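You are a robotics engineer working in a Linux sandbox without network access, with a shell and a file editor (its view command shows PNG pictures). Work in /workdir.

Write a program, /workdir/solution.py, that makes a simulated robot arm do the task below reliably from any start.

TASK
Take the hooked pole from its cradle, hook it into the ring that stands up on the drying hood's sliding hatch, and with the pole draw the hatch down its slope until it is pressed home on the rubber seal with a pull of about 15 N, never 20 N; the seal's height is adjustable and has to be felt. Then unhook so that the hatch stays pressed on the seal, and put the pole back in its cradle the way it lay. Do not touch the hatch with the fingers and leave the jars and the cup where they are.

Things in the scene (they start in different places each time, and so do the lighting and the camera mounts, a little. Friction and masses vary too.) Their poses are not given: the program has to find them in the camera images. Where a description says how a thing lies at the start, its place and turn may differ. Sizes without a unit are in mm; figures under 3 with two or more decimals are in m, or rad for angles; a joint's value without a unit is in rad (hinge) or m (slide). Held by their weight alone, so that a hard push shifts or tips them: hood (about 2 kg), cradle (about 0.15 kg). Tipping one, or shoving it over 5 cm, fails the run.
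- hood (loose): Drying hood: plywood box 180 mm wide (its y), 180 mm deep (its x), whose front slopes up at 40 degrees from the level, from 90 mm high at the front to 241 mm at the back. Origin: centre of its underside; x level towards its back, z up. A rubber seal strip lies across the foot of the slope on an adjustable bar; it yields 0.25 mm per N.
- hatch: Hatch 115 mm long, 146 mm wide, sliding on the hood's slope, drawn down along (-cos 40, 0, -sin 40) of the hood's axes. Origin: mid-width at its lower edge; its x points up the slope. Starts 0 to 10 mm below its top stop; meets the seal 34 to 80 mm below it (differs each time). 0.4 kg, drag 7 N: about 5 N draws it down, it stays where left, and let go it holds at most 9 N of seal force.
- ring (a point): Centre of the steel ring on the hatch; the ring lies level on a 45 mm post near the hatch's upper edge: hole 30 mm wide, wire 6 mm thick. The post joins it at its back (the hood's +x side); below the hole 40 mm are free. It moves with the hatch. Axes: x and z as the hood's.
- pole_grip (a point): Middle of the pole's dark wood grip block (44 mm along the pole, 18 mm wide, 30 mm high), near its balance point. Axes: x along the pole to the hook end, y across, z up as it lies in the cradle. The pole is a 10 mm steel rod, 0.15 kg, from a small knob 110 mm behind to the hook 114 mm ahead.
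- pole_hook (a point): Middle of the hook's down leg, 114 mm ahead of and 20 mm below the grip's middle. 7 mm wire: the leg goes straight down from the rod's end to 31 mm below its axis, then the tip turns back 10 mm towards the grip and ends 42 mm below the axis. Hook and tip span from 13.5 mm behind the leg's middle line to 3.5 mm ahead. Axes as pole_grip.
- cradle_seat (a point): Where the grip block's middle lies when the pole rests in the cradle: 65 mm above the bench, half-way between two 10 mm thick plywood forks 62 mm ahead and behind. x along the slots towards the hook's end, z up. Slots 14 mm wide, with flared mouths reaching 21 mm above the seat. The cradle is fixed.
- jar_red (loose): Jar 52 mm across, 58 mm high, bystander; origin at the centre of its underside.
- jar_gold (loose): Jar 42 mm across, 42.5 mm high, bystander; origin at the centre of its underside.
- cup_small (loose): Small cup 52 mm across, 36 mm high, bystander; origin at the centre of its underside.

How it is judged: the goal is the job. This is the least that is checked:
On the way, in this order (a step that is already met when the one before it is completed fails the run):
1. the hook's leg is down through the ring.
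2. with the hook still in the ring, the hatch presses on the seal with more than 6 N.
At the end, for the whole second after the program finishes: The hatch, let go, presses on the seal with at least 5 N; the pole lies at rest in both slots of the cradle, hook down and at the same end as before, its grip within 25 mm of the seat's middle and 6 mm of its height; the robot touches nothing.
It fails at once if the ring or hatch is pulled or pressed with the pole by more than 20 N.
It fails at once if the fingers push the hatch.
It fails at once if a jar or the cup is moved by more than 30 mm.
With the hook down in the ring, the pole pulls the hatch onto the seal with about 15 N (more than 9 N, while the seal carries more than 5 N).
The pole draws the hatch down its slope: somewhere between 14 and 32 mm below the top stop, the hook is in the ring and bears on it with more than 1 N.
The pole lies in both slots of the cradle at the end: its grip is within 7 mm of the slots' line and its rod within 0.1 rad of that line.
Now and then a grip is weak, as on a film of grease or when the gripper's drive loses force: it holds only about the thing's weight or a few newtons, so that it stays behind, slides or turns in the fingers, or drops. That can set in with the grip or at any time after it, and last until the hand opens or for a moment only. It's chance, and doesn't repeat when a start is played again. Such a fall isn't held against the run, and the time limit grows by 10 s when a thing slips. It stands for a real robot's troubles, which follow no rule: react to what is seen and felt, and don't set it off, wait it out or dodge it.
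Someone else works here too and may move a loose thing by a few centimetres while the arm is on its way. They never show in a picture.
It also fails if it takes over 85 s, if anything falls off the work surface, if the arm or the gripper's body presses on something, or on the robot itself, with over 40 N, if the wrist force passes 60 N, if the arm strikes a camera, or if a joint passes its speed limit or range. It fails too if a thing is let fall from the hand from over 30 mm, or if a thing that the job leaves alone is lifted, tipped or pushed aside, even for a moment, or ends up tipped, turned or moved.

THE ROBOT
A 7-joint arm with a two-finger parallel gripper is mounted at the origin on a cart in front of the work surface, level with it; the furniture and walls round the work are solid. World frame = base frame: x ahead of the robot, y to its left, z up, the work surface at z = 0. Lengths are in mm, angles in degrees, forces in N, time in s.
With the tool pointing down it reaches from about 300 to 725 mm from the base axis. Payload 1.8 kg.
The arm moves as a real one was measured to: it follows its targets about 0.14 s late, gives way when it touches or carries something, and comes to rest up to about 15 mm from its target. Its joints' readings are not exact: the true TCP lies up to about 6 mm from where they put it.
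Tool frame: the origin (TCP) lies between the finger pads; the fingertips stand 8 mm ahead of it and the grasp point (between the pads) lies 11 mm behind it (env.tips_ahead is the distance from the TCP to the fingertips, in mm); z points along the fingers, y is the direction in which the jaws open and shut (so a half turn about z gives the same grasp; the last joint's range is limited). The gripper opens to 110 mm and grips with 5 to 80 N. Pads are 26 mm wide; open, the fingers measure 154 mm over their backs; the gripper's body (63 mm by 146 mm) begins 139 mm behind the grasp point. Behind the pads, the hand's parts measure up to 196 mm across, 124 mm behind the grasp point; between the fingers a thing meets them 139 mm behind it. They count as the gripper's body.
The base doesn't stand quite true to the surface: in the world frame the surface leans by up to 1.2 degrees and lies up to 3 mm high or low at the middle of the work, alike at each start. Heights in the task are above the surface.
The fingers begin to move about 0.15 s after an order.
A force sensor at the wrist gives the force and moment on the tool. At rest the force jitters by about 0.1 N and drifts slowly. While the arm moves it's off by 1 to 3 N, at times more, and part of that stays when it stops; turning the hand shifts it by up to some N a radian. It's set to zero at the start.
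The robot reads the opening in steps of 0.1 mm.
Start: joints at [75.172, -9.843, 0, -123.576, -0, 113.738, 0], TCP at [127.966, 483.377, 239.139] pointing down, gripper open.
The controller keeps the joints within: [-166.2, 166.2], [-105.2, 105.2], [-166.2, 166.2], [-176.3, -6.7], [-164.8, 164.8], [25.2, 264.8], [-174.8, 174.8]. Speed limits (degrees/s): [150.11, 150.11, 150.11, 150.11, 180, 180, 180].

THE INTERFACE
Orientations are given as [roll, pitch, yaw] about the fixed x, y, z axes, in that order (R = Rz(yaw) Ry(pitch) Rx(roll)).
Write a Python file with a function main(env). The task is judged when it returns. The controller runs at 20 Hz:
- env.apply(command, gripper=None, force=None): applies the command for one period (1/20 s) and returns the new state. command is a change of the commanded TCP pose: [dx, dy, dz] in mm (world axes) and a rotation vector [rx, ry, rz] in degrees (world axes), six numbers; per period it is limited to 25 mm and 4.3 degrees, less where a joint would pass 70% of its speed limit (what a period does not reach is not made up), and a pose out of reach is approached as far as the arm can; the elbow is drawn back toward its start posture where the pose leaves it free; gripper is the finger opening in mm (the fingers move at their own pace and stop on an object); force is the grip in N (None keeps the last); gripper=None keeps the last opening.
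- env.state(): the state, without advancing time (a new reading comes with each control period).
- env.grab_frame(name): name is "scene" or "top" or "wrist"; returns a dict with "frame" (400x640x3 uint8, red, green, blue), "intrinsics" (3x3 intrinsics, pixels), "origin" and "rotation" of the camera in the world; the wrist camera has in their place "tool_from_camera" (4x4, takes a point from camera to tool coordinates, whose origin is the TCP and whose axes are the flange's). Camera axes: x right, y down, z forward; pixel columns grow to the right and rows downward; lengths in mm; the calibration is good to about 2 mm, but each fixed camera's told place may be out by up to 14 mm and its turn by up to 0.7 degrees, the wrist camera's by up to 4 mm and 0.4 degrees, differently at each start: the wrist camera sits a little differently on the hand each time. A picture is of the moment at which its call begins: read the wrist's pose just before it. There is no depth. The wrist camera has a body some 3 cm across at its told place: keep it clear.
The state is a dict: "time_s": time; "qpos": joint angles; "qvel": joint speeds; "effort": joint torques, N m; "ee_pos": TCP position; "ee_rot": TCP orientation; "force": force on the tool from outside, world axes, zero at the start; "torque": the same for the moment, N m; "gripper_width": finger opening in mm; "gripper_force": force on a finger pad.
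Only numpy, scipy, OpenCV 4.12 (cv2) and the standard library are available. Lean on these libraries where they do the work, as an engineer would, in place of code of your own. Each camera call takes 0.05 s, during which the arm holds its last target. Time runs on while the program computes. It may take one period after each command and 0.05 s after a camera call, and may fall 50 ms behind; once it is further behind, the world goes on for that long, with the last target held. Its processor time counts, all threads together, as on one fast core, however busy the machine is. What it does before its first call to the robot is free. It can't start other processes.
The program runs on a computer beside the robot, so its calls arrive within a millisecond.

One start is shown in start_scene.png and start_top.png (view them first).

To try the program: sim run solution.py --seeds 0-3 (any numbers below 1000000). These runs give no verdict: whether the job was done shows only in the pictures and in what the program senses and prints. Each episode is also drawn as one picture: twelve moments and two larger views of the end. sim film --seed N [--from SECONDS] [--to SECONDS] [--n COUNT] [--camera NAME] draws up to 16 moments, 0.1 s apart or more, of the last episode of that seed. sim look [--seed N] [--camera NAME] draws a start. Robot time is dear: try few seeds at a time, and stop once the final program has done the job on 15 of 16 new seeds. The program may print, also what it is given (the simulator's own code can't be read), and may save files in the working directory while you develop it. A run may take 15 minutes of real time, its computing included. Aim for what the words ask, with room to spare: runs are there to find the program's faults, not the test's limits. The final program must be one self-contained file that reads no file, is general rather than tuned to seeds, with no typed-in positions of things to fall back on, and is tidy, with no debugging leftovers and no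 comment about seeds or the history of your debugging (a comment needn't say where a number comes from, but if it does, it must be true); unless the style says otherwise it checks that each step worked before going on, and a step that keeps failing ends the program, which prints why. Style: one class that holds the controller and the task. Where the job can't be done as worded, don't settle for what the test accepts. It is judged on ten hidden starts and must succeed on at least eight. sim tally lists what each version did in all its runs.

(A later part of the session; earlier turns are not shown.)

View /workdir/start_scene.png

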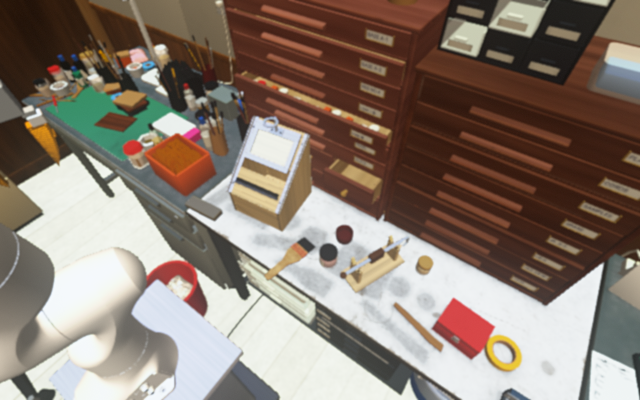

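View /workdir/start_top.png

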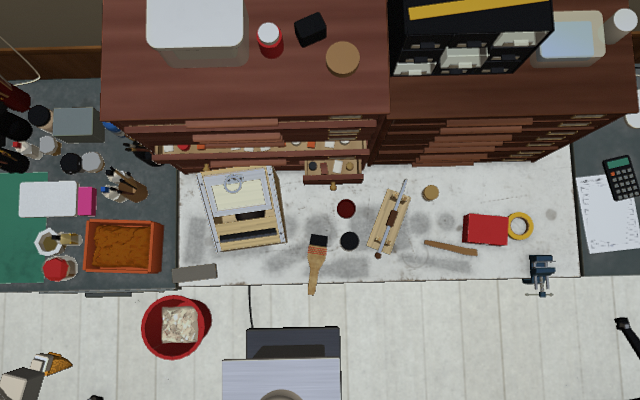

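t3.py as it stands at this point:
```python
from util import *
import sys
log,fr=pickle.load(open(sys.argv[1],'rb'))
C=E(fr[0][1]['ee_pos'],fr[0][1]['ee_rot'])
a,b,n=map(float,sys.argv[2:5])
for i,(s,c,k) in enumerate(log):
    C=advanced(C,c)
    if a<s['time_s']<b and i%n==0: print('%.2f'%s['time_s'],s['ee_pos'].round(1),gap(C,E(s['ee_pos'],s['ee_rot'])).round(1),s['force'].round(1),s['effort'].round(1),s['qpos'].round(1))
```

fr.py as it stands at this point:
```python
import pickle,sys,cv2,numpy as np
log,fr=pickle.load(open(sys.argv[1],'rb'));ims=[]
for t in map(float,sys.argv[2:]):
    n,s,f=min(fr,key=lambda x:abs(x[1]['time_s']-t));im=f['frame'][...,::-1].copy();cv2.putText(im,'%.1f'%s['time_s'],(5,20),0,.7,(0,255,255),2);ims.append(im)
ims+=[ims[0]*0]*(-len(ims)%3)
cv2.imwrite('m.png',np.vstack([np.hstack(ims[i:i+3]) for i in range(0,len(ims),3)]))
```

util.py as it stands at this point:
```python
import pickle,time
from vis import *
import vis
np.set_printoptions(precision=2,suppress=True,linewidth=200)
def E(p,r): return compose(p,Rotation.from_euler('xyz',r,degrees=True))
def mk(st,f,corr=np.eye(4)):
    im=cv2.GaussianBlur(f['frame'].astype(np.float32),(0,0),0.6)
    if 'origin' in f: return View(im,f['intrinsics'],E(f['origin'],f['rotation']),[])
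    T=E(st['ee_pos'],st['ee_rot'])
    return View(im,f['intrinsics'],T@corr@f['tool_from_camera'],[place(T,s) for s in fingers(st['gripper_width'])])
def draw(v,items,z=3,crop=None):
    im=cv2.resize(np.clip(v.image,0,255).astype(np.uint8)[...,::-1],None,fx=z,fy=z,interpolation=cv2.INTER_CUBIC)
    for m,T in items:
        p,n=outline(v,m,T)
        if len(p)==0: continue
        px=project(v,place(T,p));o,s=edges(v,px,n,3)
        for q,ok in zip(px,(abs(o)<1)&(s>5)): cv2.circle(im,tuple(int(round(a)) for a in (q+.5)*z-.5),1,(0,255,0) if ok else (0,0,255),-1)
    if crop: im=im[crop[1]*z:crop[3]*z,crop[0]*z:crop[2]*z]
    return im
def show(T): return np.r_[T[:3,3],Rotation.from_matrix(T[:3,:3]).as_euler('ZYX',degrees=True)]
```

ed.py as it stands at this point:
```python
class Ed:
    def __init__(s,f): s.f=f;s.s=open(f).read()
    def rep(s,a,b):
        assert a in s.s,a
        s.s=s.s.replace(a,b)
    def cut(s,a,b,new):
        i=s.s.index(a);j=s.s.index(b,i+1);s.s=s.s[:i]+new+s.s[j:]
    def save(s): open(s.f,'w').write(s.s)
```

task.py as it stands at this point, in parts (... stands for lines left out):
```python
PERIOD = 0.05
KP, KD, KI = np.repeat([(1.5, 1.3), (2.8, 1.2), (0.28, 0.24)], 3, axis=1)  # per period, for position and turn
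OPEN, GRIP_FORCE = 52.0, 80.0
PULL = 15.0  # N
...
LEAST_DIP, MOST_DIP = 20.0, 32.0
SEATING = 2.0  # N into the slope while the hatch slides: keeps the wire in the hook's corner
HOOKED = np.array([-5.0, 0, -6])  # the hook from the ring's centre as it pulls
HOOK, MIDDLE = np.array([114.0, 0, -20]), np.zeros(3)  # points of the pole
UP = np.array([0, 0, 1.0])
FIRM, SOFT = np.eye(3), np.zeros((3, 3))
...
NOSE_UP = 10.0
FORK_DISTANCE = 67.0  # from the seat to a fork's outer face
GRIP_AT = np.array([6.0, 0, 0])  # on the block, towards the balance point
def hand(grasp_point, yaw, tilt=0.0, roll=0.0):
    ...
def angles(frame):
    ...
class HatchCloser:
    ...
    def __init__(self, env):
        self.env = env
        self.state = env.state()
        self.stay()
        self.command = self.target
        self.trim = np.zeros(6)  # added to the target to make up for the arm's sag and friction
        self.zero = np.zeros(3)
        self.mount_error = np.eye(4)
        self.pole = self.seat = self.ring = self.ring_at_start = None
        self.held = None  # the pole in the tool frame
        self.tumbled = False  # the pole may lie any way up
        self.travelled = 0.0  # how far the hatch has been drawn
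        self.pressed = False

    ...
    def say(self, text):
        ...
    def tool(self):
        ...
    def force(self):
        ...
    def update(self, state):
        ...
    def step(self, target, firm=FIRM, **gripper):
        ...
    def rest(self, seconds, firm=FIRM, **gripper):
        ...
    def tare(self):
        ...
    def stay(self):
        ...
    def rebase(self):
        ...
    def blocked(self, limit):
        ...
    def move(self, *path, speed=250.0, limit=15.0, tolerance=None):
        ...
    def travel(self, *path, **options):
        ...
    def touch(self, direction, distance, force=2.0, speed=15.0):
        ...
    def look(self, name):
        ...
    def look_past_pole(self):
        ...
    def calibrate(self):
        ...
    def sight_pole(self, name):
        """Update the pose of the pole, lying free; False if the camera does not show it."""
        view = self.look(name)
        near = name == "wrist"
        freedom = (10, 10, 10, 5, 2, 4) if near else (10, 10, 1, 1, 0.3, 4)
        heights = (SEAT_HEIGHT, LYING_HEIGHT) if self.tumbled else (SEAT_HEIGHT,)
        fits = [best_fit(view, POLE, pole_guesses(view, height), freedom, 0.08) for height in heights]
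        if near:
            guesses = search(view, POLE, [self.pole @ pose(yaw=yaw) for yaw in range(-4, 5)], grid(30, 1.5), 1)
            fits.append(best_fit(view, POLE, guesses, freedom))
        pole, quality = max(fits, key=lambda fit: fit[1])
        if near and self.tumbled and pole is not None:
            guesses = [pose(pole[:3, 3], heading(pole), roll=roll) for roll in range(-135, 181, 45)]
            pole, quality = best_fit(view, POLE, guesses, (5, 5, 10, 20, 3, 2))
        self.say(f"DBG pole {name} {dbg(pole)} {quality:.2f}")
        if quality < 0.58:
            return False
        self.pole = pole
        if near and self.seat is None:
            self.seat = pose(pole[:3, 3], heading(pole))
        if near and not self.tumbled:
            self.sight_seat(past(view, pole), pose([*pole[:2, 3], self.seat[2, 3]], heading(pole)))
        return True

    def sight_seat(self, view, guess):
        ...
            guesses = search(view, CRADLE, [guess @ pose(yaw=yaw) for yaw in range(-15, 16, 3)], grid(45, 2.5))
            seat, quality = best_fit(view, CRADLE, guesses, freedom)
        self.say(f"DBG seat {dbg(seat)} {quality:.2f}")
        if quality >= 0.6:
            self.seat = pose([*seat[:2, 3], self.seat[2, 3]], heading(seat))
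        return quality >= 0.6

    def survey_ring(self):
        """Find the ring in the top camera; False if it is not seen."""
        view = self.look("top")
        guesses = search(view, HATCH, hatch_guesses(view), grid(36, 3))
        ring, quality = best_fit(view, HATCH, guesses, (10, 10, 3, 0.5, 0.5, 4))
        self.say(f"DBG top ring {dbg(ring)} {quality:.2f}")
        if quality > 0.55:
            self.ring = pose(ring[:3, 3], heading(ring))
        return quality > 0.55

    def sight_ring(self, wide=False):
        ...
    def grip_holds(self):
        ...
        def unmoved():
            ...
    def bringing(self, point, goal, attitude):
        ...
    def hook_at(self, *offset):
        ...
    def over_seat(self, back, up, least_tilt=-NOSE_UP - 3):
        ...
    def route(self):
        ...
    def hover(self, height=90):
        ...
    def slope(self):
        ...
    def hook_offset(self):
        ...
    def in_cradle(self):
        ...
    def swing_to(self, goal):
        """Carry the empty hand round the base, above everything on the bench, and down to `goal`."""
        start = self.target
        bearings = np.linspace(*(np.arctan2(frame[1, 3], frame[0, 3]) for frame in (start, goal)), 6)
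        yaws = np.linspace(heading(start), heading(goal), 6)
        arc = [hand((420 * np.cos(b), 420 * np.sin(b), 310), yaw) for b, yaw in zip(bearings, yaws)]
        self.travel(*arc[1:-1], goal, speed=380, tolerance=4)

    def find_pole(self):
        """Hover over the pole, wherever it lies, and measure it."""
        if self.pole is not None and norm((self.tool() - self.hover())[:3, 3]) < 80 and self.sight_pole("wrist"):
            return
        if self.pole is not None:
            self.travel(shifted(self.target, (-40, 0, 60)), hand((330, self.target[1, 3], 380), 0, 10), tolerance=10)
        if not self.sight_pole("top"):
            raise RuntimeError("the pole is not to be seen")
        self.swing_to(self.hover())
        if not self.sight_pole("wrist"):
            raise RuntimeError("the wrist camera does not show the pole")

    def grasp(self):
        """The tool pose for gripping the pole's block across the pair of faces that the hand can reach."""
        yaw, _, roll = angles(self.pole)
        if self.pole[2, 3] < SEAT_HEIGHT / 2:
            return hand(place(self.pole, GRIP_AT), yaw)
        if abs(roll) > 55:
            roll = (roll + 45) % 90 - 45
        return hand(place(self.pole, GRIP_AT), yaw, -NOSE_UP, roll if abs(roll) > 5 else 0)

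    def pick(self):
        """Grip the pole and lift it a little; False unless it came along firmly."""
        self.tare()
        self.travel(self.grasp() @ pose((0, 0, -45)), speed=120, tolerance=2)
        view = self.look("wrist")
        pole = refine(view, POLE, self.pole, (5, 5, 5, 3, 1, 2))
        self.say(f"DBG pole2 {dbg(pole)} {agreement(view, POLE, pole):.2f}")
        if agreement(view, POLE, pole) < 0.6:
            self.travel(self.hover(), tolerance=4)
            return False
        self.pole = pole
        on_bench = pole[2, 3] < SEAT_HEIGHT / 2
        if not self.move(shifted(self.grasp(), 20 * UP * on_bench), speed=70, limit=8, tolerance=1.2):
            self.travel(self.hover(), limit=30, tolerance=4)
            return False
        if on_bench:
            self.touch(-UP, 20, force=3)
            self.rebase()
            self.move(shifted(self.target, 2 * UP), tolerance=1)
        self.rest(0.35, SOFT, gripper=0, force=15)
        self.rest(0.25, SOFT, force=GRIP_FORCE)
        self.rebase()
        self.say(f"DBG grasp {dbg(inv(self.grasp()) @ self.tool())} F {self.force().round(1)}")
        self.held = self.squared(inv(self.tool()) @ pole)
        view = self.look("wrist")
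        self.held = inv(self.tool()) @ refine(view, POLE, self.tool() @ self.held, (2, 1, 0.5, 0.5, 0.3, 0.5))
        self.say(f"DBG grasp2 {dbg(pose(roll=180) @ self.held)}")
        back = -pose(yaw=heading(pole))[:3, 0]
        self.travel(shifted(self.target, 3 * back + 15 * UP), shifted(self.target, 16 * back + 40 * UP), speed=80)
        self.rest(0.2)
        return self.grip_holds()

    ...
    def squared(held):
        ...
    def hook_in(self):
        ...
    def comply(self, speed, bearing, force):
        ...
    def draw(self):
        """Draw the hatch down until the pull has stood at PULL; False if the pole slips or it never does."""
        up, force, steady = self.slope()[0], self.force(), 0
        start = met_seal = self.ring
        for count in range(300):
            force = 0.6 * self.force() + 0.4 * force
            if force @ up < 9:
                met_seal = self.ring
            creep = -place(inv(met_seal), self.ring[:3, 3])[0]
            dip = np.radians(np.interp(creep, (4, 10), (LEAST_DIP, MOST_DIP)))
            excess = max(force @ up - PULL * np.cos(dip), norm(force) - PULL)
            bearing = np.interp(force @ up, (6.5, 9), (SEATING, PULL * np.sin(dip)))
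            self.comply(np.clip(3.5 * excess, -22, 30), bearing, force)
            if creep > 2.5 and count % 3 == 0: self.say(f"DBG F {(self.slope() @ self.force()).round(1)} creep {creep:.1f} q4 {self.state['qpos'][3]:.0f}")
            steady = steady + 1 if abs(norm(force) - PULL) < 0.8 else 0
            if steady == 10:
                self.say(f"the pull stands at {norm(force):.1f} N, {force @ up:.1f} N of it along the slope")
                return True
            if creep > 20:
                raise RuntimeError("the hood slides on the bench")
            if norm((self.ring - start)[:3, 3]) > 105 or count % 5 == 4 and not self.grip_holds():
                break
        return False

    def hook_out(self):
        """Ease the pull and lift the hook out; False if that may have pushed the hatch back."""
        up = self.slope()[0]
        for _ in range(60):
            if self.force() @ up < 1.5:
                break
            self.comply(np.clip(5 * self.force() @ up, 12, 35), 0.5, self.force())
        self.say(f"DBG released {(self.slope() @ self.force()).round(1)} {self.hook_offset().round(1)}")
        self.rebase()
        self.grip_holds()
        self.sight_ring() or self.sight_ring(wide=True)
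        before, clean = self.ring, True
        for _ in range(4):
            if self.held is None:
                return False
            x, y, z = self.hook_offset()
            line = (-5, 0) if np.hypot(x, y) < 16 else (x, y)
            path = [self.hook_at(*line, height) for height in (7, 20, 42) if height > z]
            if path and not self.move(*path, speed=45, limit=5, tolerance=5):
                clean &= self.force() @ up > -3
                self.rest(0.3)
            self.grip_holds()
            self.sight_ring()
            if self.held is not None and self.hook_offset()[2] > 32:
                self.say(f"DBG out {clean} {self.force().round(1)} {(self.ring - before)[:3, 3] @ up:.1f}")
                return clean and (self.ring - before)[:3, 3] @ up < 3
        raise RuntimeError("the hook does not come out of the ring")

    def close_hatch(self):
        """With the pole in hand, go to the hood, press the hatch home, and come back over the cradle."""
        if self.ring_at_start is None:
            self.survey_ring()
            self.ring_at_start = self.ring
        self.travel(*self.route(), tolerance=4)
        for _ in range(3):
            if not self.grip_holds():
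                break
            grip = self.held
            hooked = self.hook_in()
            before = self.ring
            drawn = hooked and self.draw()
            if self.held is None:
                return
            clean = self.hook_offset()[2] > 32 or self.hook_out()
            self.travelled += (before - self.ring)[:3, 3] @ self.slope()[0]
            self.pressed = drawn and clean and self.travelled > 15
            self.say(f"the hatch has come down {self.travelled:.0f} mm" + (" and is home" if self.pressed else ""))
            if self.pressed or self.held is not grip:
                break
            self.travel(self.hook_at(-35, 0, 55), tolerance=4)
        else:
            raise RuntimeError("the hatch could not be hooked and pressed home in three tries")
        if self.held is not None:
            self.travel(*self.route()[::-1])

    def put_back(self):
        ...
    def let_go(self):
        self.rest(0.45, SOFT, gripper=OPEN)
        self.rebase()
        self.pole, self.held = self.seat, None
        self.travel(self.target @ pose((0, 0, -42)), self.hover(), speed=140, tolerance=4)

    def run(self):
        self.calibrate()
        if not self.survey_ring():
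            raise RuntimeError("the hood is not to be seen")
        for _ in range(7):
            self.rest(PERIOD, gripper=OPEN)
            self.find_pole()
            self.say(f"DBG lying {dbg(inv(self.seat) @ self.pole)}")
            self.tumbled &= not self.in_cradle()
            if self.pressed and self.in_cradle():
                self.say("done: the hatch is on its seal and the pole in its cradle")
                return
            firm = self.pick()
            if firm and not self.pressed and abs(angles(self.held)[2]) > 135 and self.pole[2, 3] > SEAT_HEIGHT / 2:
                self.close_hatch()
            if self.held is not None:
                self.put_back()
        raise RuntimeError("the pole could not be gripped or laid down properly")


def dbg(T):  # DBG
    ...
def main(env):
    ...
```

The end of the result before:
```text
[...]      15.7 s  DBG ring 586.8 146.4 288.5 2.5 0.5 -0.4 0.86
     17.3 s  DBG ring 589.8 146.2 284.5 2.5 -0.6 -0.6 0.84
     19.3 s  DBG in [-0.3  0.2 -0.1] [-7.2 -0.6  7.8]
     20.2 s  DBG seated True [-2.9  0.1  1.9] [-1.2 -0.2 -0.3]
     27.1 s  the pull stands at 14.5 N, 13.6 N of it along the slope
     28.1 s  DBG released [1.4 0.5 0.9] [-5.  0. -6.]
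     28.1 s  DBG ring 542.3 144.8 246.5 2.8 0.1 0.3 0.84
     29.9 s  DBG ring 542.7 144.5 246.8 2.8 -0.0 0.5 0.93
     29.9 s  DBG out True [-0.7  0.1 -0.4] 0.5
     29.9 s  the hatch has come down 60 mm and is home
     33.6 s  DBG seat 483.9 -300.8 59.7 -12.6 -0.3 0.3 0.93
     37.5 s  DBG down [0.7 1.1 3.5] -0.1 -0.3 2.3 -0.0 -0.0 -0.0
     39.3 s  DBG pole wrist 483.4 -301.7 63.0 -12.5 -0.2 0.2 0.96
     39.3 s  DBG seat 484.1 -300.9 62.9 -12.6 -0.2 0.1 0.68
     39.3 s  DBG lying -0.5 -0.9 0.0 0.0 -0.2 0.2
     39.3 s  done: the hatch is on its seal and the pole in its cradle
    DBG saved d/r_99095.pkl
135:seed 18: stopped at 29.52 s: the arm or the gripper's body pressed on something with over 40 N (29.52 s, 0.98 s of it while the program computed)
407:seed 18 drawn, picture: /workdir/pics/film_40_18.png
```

```bash
cd /workdir; python3 t3.py d/r_91014.pkl 18 30 8 | cut -c1-250; sim film --seed 18 --from 19 --to 29.4 --n 12; python3 fr.py d/r_91014.pkl 15.5 19.5 20.4 21 24 29; mv m.png a.png;  python3 fr.py d/r_90182.pkl 4.2 11.2 16.3 20.2 40.5 45.9;python3 -c "
import cv2,numpy as np
cv2.imwrite('m.png',np.vstack([cv2.imread(f) for f in ('a.png','m.png')]))"
```

View /workdir/m.png

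```text
18.38 [478.9 125.7 220.6] [10.6  2.6  4.5  0.4 -0.8 -0.4] [ 0.3 -0.  -1.6] [  0.5 -14.1  -3.7  26.8  -0.1   4.4   0.4] [   8.4  -30.8    9.5 -156.1   -4.1  150.7   18.9]
18.83 [480.5 125.8 220.1] [-3.2  3.4 -5.4  0.1 -0.  -0.2] [-1.2 -0.8  1.9] [  1.2 -13.2  -2.7  23.6  -0.    3.8   0.3] [   8.7  -30.6    9.  -156.2   -4.6  151.2   19.3]
19.28 [476.4 128.3 217.8] [-14.9  -2.9  -5.7  -0.2   0.2  -0.7] [ 1.3 -0.3  2.6] [  1.  -14.3  -2.7  22.    0.    2.9   0.4] [   9.5  -31.     8.7 -156.8   -5.   151.3   20. ]
19.78 [468.9 128.  213.9] [-14.7  -1.7  -7.2  -0.1   0.3  -0.6] [2.9 0.3 2.7] [  1.4 -13.6  -2.6  21.7   0.    2.8   0.4] [  10.   -32.     8.6 -158.1   -5.4  151.4   20.6]
20.23 [462.6 127.8 208.7] [-16.9  -1.5  -7.9  -0.1   0.2  -0.4] [ 3.5 -0.5  2.7] [  1.6 -13.4  -2.5  21.3   0.    2.8   0.3] [  10.5  -32.8    8.5 -159.4   -5.7  151.8   21.3]
20.73 [451.8 127.2 197.7] [-5.3  0.8  5.4  0.3 -1.  -0.5] [ 1.3  0.7 -1.7] [  1.  -14.8  -3.   25.4   0.    4.    0.4] [  11.   -33.5    8.4 -161.3   -6.   152.2   21.9]
21.23 [444.5 127.3 188.6] [-0.2  1.  11.1  0.5 -2.4 -0.5] [ 0.1  0.5 -1.2] [  0.9 -14.6  -2.6  25.3  -0.1   4.4   0.4] [  11.5  -34.1    8.4 -163.2   -6.5  153.6   22.8]
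21.68 [441.1 128.  184.5] [-10.9  -1.8  -0.8   0.1  -1.4  -0.5] [ 1.1  0.5 -0.2] [  1.1 -13.2  -2.   22.5  -0.1   4.    0.4] [  11.8  -34.6    8.4 -164.6   -7.   155.    23.6]
22.18 [431.3 126.1 172.5] [ 8.   6.7 20.   0.5 -2.9 -0.2] [-0.3 -0.8 -3.7] [  1.  -14.   -1.8  26.9  -0.    4.9   0.4] [  12.1  -35.1    8.4 -166.7   -7.5  156.1   24.4]
22.63 [429.8 127.8 170. ] [-9.6 -1.  -0.7 -0.  -1.3 -0.4] [ 1.4  0.5 -0.1] [  1.  -12.3  -1.6  22.2  -0.2   4.    0.4] [  12.2  -35.3    8.6 -167.6   -7.8  157.4   25.1]
23.13 [421.8 126.9 159.6] [ 3.   5.9 14.8  0.5 -2.5 -0.2] [ 0.4  0.1 -2. ] [  1.2 -13.1  -1.7  25.3  -0.    4.7   0.4] [  12.4  -35.5    8.8 -169.1   -8.2  158.3   25.9]
23.63 [418.1 128.6 154.2] [-6.5 -0.3  4.   0.1 -1.4 -0.4] [0.5 0.2 0.1] [  1.  -12.2  -1.9  23.    0.1   4.1   0.3] [  12.5  -35.6    9.2 -170.3   -8.7  159.7   26.8]
24.08 [410.7 127.4 146.2] [ 2.   5.6 12.1  0.5 -2.4 -0.2] [-0.2 -0.7 -1.8] [  1.2 -12.2  -1.6  24.3  -0.    4.6   0.4] [  12.7  -35.9    9.4 -171.6   -9.   160.3   27.5]
24.58 [406.9 129.1 141.5] [-7.5 -1.5  1.4  0.1 -1.6 -0.4] [ 0.6  0.6 -0.8] [  0.9 -11.1  -2.   21.3  -0.    4.    0.4] [  12.9  -36.     9.6 -172.6   -9.5  161.4   28.4]
25.03 [399.9 128.1 133. ] [-2.   4.4  8.2  1.  -1.7 -0.2] [ 0.8  0.  -2. ] [  1.4 -11.3  -3.   23.2   0.2   4.4   0.3] [  13.2  -36.1    9.6 -174.   -11.3  162.4   30.4]
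25.53 [393.2 130.8 127.2] [ 5.7 -8.2  6.  -0.4 -1.1 -0.9] [ 0.1  1.2 -1.4] [-1.3 -9.8 -0.9 23.9  0.1  3.4  0.2] [  19.   -36.1    0.7 -175.   -23.8  162.8   38.9]
26.03 [389.2 128.  122.4] [-3.3  7.  -2.2  1.  -0.3 -0.2] [-0.   0.  -0.9] [ 1.2 -8.3 -1.6 22.   0.   3.8  0.4] [  19.4  -36.1   -0.1 -175.6  -27.4  162.7   41.9]
26.48 [384.3 127.8 117. ] [-4.9  6.5 -5.7  1.4  0.5 -0.5] [ 0.6  0.4 -1.5] [ 1.3 -7.4 -1.2 21.4  0.3  3.4  0.4] [  21.9  -36.1   -4.4 -176.1  -34.8  162.7   47.2]
26.98 [376.5 130.2 108.5] [ 2.1  0.3  0.   0.1 -0.  -0.1] [ 0.3  1.2 -2.2] [ 0.  -7.9  0.5 22.   0.2  3.1  0.3] [  26.4  -35.8  -10.6 -176.4  -43.5  161.9   53.8]
27.43 [372.8 129.  102.8] [-3.4  3.2 -4.8  0.  -0.1 -1.3] [ 0.8 -0.2 -0.9] [ 1.5 -6.9  1.9 20.3  0.2  2.9  0.5] [  30.   -35.6  -16.1 -176.4  -51.5  161.    59. ]
27.93 [365.9 130.8  94.7] [ 0.1  4.7 -2.6  0.2 -0.7  0. ] [ 1.   0.1 -1.9] [ 0.5 -6.6  1.8 20.2 -0.4  2.9  0.6] [  34.6  -35.5  -21.6 -176.4  -58.7  159.5   64.9]
28.43 [362.4 126.1  85.4] [-3.3  8.4 -0.4  0.4  0.7 -1. ] [ 0.8 -1.6 -2.2] [ 2.  -6.7  5.4 19.3  0.8  2.9 -0. ] [  39.2  -35.4  -28.8 -176.4  -69.   158.1   71.7]
28.88 [354.4 130.8  76.9] [ 4.5 13.1  8.4  1.2 -2.3  0.9] [ 0.5 -0.4 -0.4] [ 0.7 -7.3  4.7 19.5 -0.2  3.   0.5] [  44.5  -35.4  -33.2 -176.2  -72.4  155.7   75.5]
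29.38 [359.5 139.7  77.7] [-27.2 -27.9 -21.1   0.9   1.9  -1.8] [ 0.1  0.4 -1.1] [ 1.8 -8.   1.5 13.6 -2.5  1.4  0.3] [  56.1  -37.9  -43.4 -174.5  -81.1  149.3   83. ]
picture: /workdir/pics/part_1_18.png
```

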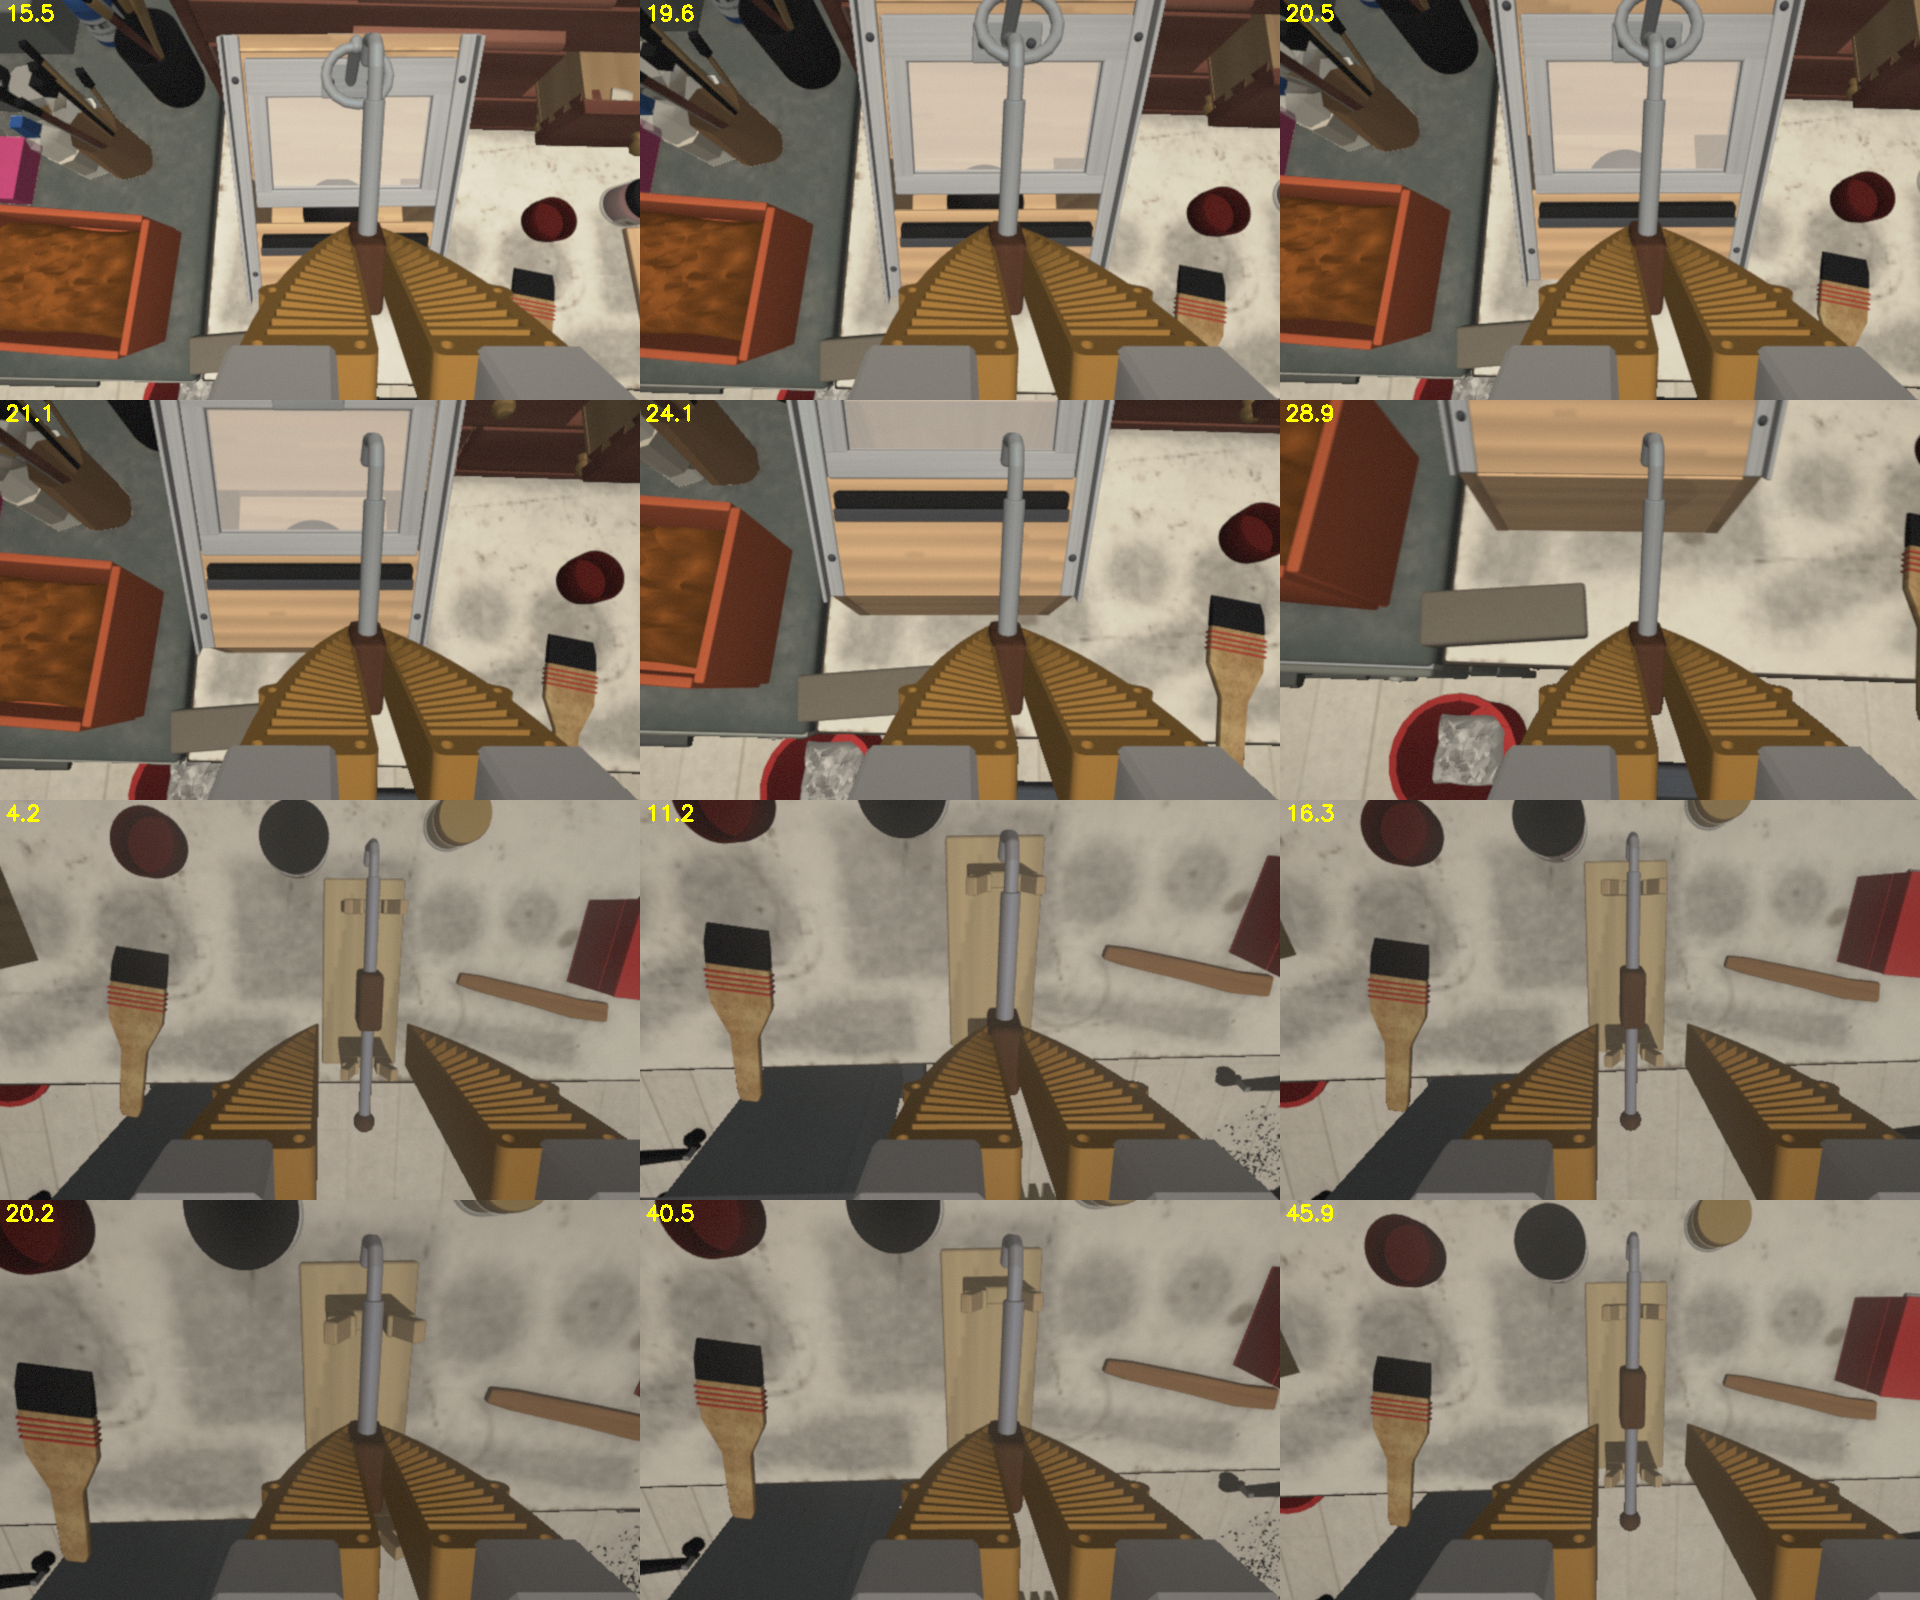

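```bash
cd /workdir; cat > t5.py <<'E'
from util import *
log,fr=pickle.load(open('d/r_90182.pkl','rb'));out=[]
corr=inv(pose((-2.1,1.4,-1.1)))
for t,P in ((4.2,pose((451.7,-309.9,62.8),-.3)),(16.3,pose((441.9,-310,62.6),-1)),(45.9,pose((458.8,-310.1,63),-.9))):
    n,s,f=min(fr,key=lambda x:abs(x[1]['time_s']-t));v=past(mk(s,f,corr),P)
    for x in (-8,0,8,16):
        S=refine(v,CRADLE,P@pose((x,0,0)),(6,4,1,.5,.5,2));print(t,x,show(S),agreement(v,CRADLE,S))
        if x==8: out.append(draw(v,[(CRADLE,S)],4,(290,30,430,300)))
cv2.imwrite('m.png',np.hstack(out))
E
python3 t5.py
```

View /workdir/m.png

```text
4.2 -8 [ 443.67 -309.68   63.39   -1.07    0.59    0.16] 0.8260869565217391
4.2 0 [ 454.32 -309.98   62.2    -1.03    0.24    0.12] 0.6643835616438356
4.2 8 [ 460.39 -309.23   63.71   -0.44   -0.04   -0.09] 0.8775510204081632
4.2 16 [ 468.25 -310.17   62.29   -1.03    0.23    0.08] 0.6535947712418301
16.3 -8 [ 432.51 -309.46   61.97   -0.89    0.23    0.06] 0.7573529411764706
16.3 0 [ 443.   -309.54   62.34   -0.88    0.32    0.09] 0.7357142857142858
16.3 8 [ 446.22 -309.71   61.94   -0.87    0.33    0.12] 0.8028169014084507
16.3 16 [ 459.48 -309.83   61.53   -0.79    0.24    0.05] 0.847682119205298
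45.9 -8 [ 452.03 -309.7    62.25   -0.81    0.24    0.09] 0.6956521739130435
45.9 0 [ 459.28 -309.89   62.06   -0.75    0.29    0.13] 0.8936170212765957
45.9 8 [ 466.35 -309.93   62.1    -0.83    0.27    0.1 ] 0.696551724137931
45.9 16 [ 475.71 -310.09   61.92   -0.8     0.14    0.11] 0.6733333333333333
```

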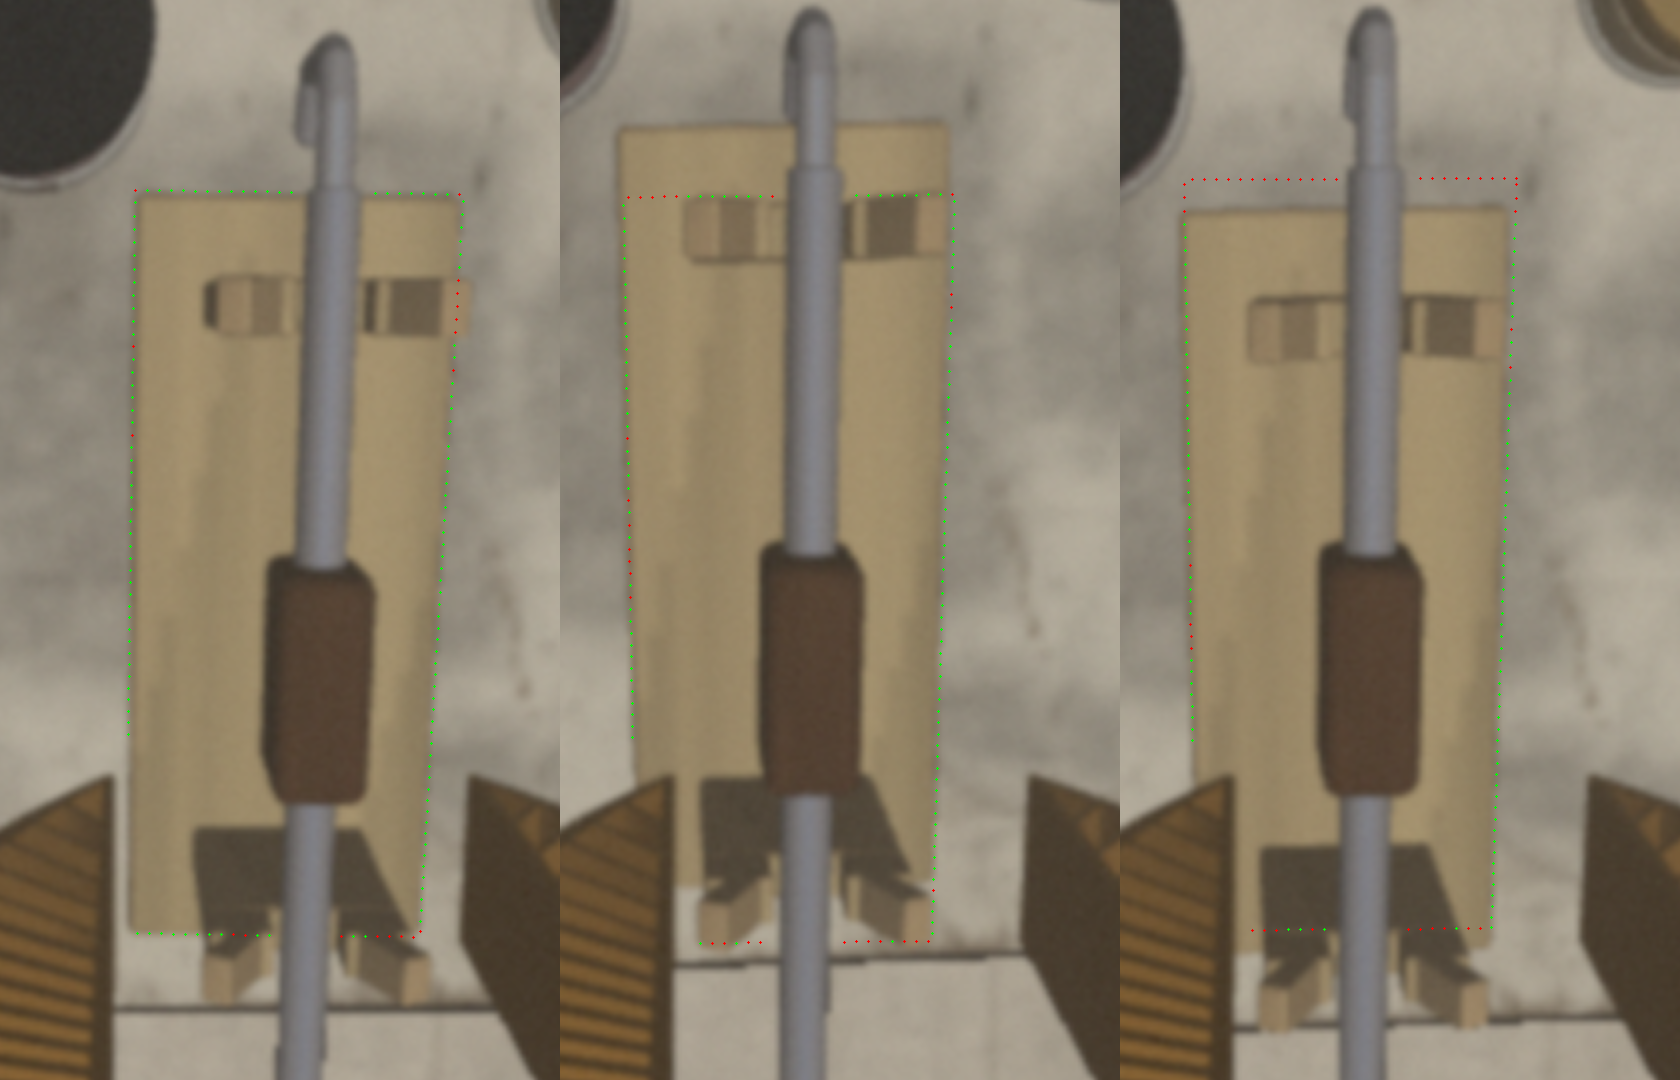

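```bash
cd /workdir; python3 - <<'E'
from ed import *
e=Ed('task.py')
e.cut("        if near and self.seat is None:","    def survey_ring",'''        if near and not self.tumbled and (self.seat is None or not self.in_cradle() and self.untouched):
            self.seat = pose(pole[:3, 3], heading(pole))
        if near:
            self.sight_seat(past(view, pole))
        return True

    def sight_seat(self, view):
        """Put the seat on the slots' line, as the cradle's base plate shows it, if that is in view."""
        freedom = (6, 4, 1, 0.5, 0.5, 2)
        plate, quality = best_fit(view, CRADLE, [self.seat @ pose((x, 0, 0)) for x in (-8, 0, 8)], freedom)
        along = place(inv(plate), self.seat[:3, 3])[0]
        if quality < 0.6:
            guesses = search(view, CRADLE, [self.seat @ pose(yaw=yaw) for yaw in range(-15, 16, 3)], grid(45, 2.5))
            (plate, quality), along = best_fit(view, CRADLE, guesses, freedom), 0
        self.say(f"DBG seat {dbg(plate)} {quality:.2f}")
        if quality >= 0.6:
            self.seat = pose([*place(plate, (along, 0, 0))[:2], self.seat[2, 3]], heading(plate))

''')
e.rep('''        if near and not self.tumbled and (self.seat is None or not self.in_cradle() and self.untouched):
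            self.seat = pose(pole[:3, 3], heading(pole))
        if near:
''','''        if near and self.untouched:
            self.seat = pose(pole[:3, 3], heading(pole))
        if near and norm((pole - self.seat)[:3, 3]) < 50:
''')
e.rep("        self.tumbled = False  #","        self.untouched = True  # the pole still lies as it was found\n        self.tumbled = False  #")
e.rep("        self.held = self.squared(","        self.untouched = False\n        self.held = self.squared(")
e.cut("    def find_pole","    def grasp(",'''    def find_pole(self):
        """Hover over the pole, wherever it lies, and measure it."""
        if self.pole is not None:
            if norm((self.tool() - self.hover())[:3, 3]) < 90:
                self.travel(self.hover(), speed=140, tolerance=4)
                if self.sight_pole("wrist"):
                    return
            self.travel(shifted(self.target, (-40, 0, 60)), hand((340, self.target[1, 3], 380), 0), tolerance=10)
        for _ in range(3):
            if self.sight_pole("top"):
                self.swing_to(self.hover())
                if self.sight_pole("wrist"):
                    return
            self.travel(shifted(self.target, (0, 0, 310 - self.target[2, 3])))
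            self.swing_to(self.home)
        raise RuntimeError("the pole is nowhere to be seen")

''')
e.rep("self.command = self.target\n","self.home = self.command = self.target\n")
e.rep("        self.travel(self.target @ pose((0, 0, -42)), self.hover(), speed=140, tolerance=4)","        self.travel(self.target @ pose((0, 0, -42)), speed=140)")
e.rep('''            self.rest(PERIOD, gripper=OPEN)
''','''            self.rest(PERIOD if self.untouched else 0.3, gripper=OPEN)
''')
e.rep('''        up, force, steady = self.slope()[0], self.force(), 0
        start = met_seal = self.ring
''','''        up, force, steady, slack = self.slope()[0], self.force(), 0, 0
        start, met_seal = self.tool(), self.ring
''')
e.rep('''            self.comply(np.clip(3.5 * excess, -22, 30), bearing, force)
''','''            before = self.tool()
            self.comply(np.clip(3.5 * excess, -22, 30), bearing, force)
            advance = (before - self.tool())[:3, 3] @ up
            if force @ up > 2.5:
                self.travelled, slack = self.travelled + advance, max(0, slack - advance)
            else:
                slack += advance
''')
e.rep('''            if norm((self.ring - start)[:3, 3]) > 105 or count % 5 == 4 and not self.grip_holds():
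                break
''','''            if slack > 16 or (start - self.tool())[:3, 3] @ up > 105:
                self.say("the hook does not bear on the ring")
                break
            if count % 5 == 4 and not self.grip_holds():
                break
''')
e.rep('''            hooked = self.hook_in()
            before = self.ring
            drawn = hooked and self.draw()
''','''            drawn = self.hook_in() and self.draw()
''')
e.rep('''            self.travelled += (before - self.ring)[:3, 3] @ self.slope()[0]
''','')
e.rep('''                clean &= self.force() @ up > -3
                self.rest(0.3)
''','''                clean &= self.force() @ up > -3
                self.move(shifted(self.target, -4 * self.force() / norm(self.force()) * -1), limit=12, tolerance=3)
''')
e.rep("-4 * self.force() / norm(self.force()) * -1","4 * self.force() / norm(self.force())")
e.save()
E
cat > inj.py <<'E'

def main(env):
    import pickle
    class P:
        log = []; fr = []; g = None; t0=None; done=False
        def state(s): return env.state()
        def apply(s, c, **k):
            st=env.state()
            if not s.done and st['gripper_force']>70 and s.t0 is None and (COND): s.t0=st['time_s'];print('INJECT',s.t0,st['ee_pos'])
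            if s.t0 is not None and not s.done:
                k=dict(gripper=45)
                if st['time_s']>s.t0+.45: k=dict(gripper=0);s.done=True
            st = env.apply(c, **k); s.log.append((st, np.array(c), k)); return st
        def grab_frame(s, n):
            st = env.state(); f = env.grab_frame(n); s.fr.append((n, st, f)); return f
    p = P()
    try: _main(p)
    finally:
        name = 'd/i_%d.pkl' % (int(p.fr[0][2]['frame'].sum()) // 1000 % 100000)
        print('DBG saved', name); pickle.dump((p.log, p.fr), open(name, 'wb'))
E
mkinj(){ (cat vis.py task.py; echo "_main=main"; sed "s/COND/$1/" inj.py) > di.py; }; mkinj "st['ee_pos'][1]>-215"; sim run di.py --seeds 4,7,9 > o.txt; cut -c1-140 o.txt
```

```text
seed 4: stopped at 27.71 s: the program stopped with an error, or used up its computing time (27.71 s, 1.71 s of it while the program comput
  peaks (forces smoothed over 0.04 s; joint_speed as a share of its limit): {'wrist_N': 4.8, 'joint_speed': 0.49}
  printed:
    Traceback (most recent call last):
      File "/workdir/di.py", line 880, in main
        try: _main(p)
             ~~~~~^^^
      File "/workdir/di.py", line 860, in main
        HatchCloser(env).run()
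        ~~~~~~~~~~~~~~~~~~~~^^
      File "/workdir/di.py", line 850, in run
        self.put_back()
        ~~~~~~~~~~~~~^^
      File "/workdir/di.py", line 817, in put_back
        self.sight_seat(self.look_past_pole(), self.seat)
        ~~~~~~~~~~~~~~~^^^^^^^^^^^^^^^^^^^^^^^^^^^^^^^^^^
    TypeError: HatchCloser.sight_seat() takes 2 positional arguments but 3 were given
      0.0 s  DBG mount 0.7 0.8 2.5 -0.0 0.0 0.0 0.96
      0.1 s  DBG top ring 569.7 127.3 285.5 13.8 0.2 -0.0 0.87
      0.2 s  DBG pole top 446.8 -319.1 65.0 -6.0 -0.0 0.1 1.00
      4.1 s  DBG pole wrist 459.6 -326.0 62.9 -4.8 0.2 0.9 0.95
      4.1 s  DBG seat 460.6 -325.9 62.0 -4.9 -0.1 0.1 0.94
      4.1 s  DBG lying 0.0 -0.1 0.0 0.1 0.2 0.9
      6.1 s  DBG pole2 459.8 -326.1 63.4 -4.8 0.2 0.6 0.93
      8.2 s  DBG grasp 0.1 0.1 0.9 0.0 0.0 -0.0 F [-0.3  1.6  3.6]
      8.2 s  DBG grasp2 -6.2 0.1 10.9 0.1 10.3 0.2
      9.5 s  DBG top ring 569.7 127.4 285.5 13.9 0.2 -0.0 0.87
    INJECT 10.7333 [ 458.08965235 -213.94075718  235.97112793]
     12.2 s  the pole is out of the fingers
     14.1 s  DBG pole top 460.3 -41.6 9.0 41.2 -0.0 -0.1 0.73
     16.8 s  DBG pole wrist 468.8 -46.0 11.4 42.6 -3.2 -91.1 0.86
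     16.8 s  DBG lying -14.5 279.6 -51.4 47.5 -3.2 -91.1
     18.7 s  DBG pole2 468.8 -45.8 11.2 42.6 -3.2 -91.1 0.86
     23.1 s  DBG grasp 0.6 -0.4 -10.5 -0.1 -0.1 0.1 F [ 0.6 -0.4  0. ]
     23.1 s  DBG grasp2 -6.5 0.1 0.7 -0.1 -3.0 -90.1
    DBG saved d/i_7272.pkl
seed 7: stopped at 26.95 s: the program stopped with an error, or used up its computing time (26.95 s, 1.6 s of it while the program compute
  peaks (forces smoothed over 0.04 s; joint_speed as a share of its limit): {'wrist_N': 5.61, 'joint_speed': 0.52}
  printed:
    Traceback (most recent call last):
      File "/workdir/di.py", line 880, in main
        try: _main(p)
             ~~~~~^^^
      File "/workdir/di.py", line 860, in main
        HatchCloser(env).run()
        ~~~~~~~~~~~~~~~~~~~~^^
      File "/workdir/di.py", line 850, in run
        self.put_back()
        ~~~~~~~~~~~~~^^
      File "/workdir/di.py", line 817, in put_back
        self.sight_seat(self.look_past_pole(), self.seat)
        ~~~~~~~~~~~~~~~^^^^^^^^^^^^^^^^^^^^^^^^^^^^^^^^^^
    TypeError: HatchCloser.sight_seat() takes 2 positional arguments but 3 were given
      0.0 s  DBG mount -0.5 -0.1 -1.8 -0.0 0.0 0.0 0.96
      0.1 s  DBG top ring 582.0 102.4 284.4 6.4 0.4 -0.1 0.78
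      0.1 s  DBG pole top 450.9 -364.6 65.0 -13.3 0.0 0.1 0.99
      3.9 s  DBG pole wrist 448.8 -359.8 62.0 -13.1 -0.1 0.6 0.96
      3.9 s  DBG seat 451.8 -360.4 61.9 -13.3 -0.2 0.1 0.89
      3.9 s  DBG lying 0.0 -0.1 0.0 0.1 -0.1 0.6
      6.0 s  DBG pole2 449.2 -359.9 62.9 -13.1 0.2 0.5 0.92
      8.1 s  DBG grasp -0.1 0.2 1.2 -0.0 -0.0 0.0 F [-1.5  0.9  2.5]
      8.1 s  DBG grasp2 -5.4 0.1 11.2 0.2 10.2 -0.0
      9.4 s  DBG top ring 581.7 102.4 284.1 6.5 0.5 -0.1 0.78
    INJECT 10.7667 [ 449.99785435 -206.48525601  244.85127424]
     12.2 s  the pole is out of the fingers
     14.0 s  DBG pole top 452.7 -58.4 9.0 19.5 -0.0 0.0 0.75
     16.5 s  DBG pole wrist 451.1 -53.5 11.1 20.1 -3.5 -92.3 0.96
     16.5 s  DBG lying -68.2 298.5 -50.9 33.4 -3.5 -92.3
     18.2 s  DBG pole2 451.5 -53.1 11.0 20.1 -3.7 -92.2 0.93
     22.4 s  DBG grasp -0.1 -0.4 -10.8 0.1 -0.1 0.2 F [-0.1 -0.3 -0.2]
     22.4 s  DBG grasp2 -6.0 0.0 0.9 0.2 -3.4 -90.1
    DBG saved d/i_98665.pkl
seed 9: stopped at 30.67 s: the program stopped with an error, or used up its computing time (30.67 s, 1.93 s of it while the program comput
  peaks (forces smoothed over 0.04 s; joint_speed as a share of its limit): {'wrist_N': 17.77, 'joint_speed': 0.68}; upsets: ['hood was move
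  printed:
    Traceback (most recent call last):
      File "/workdir/di.py", line 880, in main
        try: _main(p)
             ~~~~~^^^
      File "/workdir/di.py", line 860, in main
        HatchCloser(env).run()
        ~~~~~~~~~~~~~~~~~~~~^^
      File "/workdir/di.py", line 850, in run
        self.put_back()
        ~~~~~~~~~~~~~^^
      File "/workdir/di.py", line 817, in put_back
        self.sight_seat(self.look_past_pole(), self.seat)
        ~~~~~~~~~~~~~~~^^^^^^^^^^^^^^^^^^^^^^^^^^^^^^^^^^
    TypeError: HatchCloser.sight_seat() takes 2 positional arguments but 3 were given
      0.0 s  DBG mount -0.0 2.5 -1.4 0.0 -0.0 -0.0 0.91
      0.1 s  DBG top ring 587.3 84.5 284.7 3.1 0.2 -0.1 0.75
      0.1 s  DBG pole top 490.8 -301.7 65.0 14.3 0.0 0.0 0.97
      4.0 s  DBG pole wrist 480.9 -303.3 63.6 14.9 0.5 0.4 0.93
      4.0 s  DBG seat 486.2 -302.0 62.5 14.7 -0.2 0.2 0.90
      4.0 s  DBG lying 0.0 0.1 0.0 0.2 0.5 0.4
      6.1 s  DBG pole2 480.8 -303.3 64.2 14.9 0.8 0.2 0.91
      8.1 s  DBG grasp -0.1 0.4 0.9 0.0 0.0 -0.0 F [-0.2  0.4  3.9]
      8.1 s  DBG grasp2 -5.8 0.1 10.7 0.0 10.9 0.0
      9.4 s  DBG top ring 587.1 84.5 284.8 3.1 0.2 -0.1 0.73
    INJECT 10.6333 [ 457.89963932 -208.33878228  238.57925084]
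     12.3 s  the pole is out of the fingers
     14.1 s  DBG pole top 454.7 -51.7 9.0 17.4 -0.0 0.0 0.81
     17.0 s  DBG pole wrist 441.5 -53.7 11.7 18.7 -2.9 -91.2 0.94
     17.0 s  DBG lying 25.1 251.6 -52.0 4.0 -2.9 -91.2
     18.7 s  DBG pole2 441.4 -53.5 11.5 18.7 -3.1 -91.1 0.91
     19.1 s  DBG blocked [-5.  -2.5  6.5]
     20.8 s  DBG pole wrist 441.6 -53.9 11.7 18.7 -3.0 -90.7 0.91
     20.8 s  DBG lying 25.2 251.4 -51.9 4.0 -3.0 -90.7
     22.9 s  DBG pole2 441.4 -53.6 11.5 18.7 -3.1 -91.3 0.91
     26.5 s  DBG grasp -0.2 0.1 -16.6 0.2 -0.0 0.0 F [ 0.2 -0.   0.5]
     26.5 s  DBG grasp2 -5.8 0.0 -5.3 0.1 -3.0 -90.1
     30.6 s  DBG held 0.0 0.2 0.0 -0.1 -0.0 -0.0 0.75 w 26.8 g 80
    DBG saved d/i_7051.pkl
seed 4 drawn, picture: /workdir/pics/film_43_4.png
seed 7 drawn, picture: /workdir/pics/film_43_7.png
seed 9 drawn, picture: /workdir/pics/film_43_9.png
3 run
```

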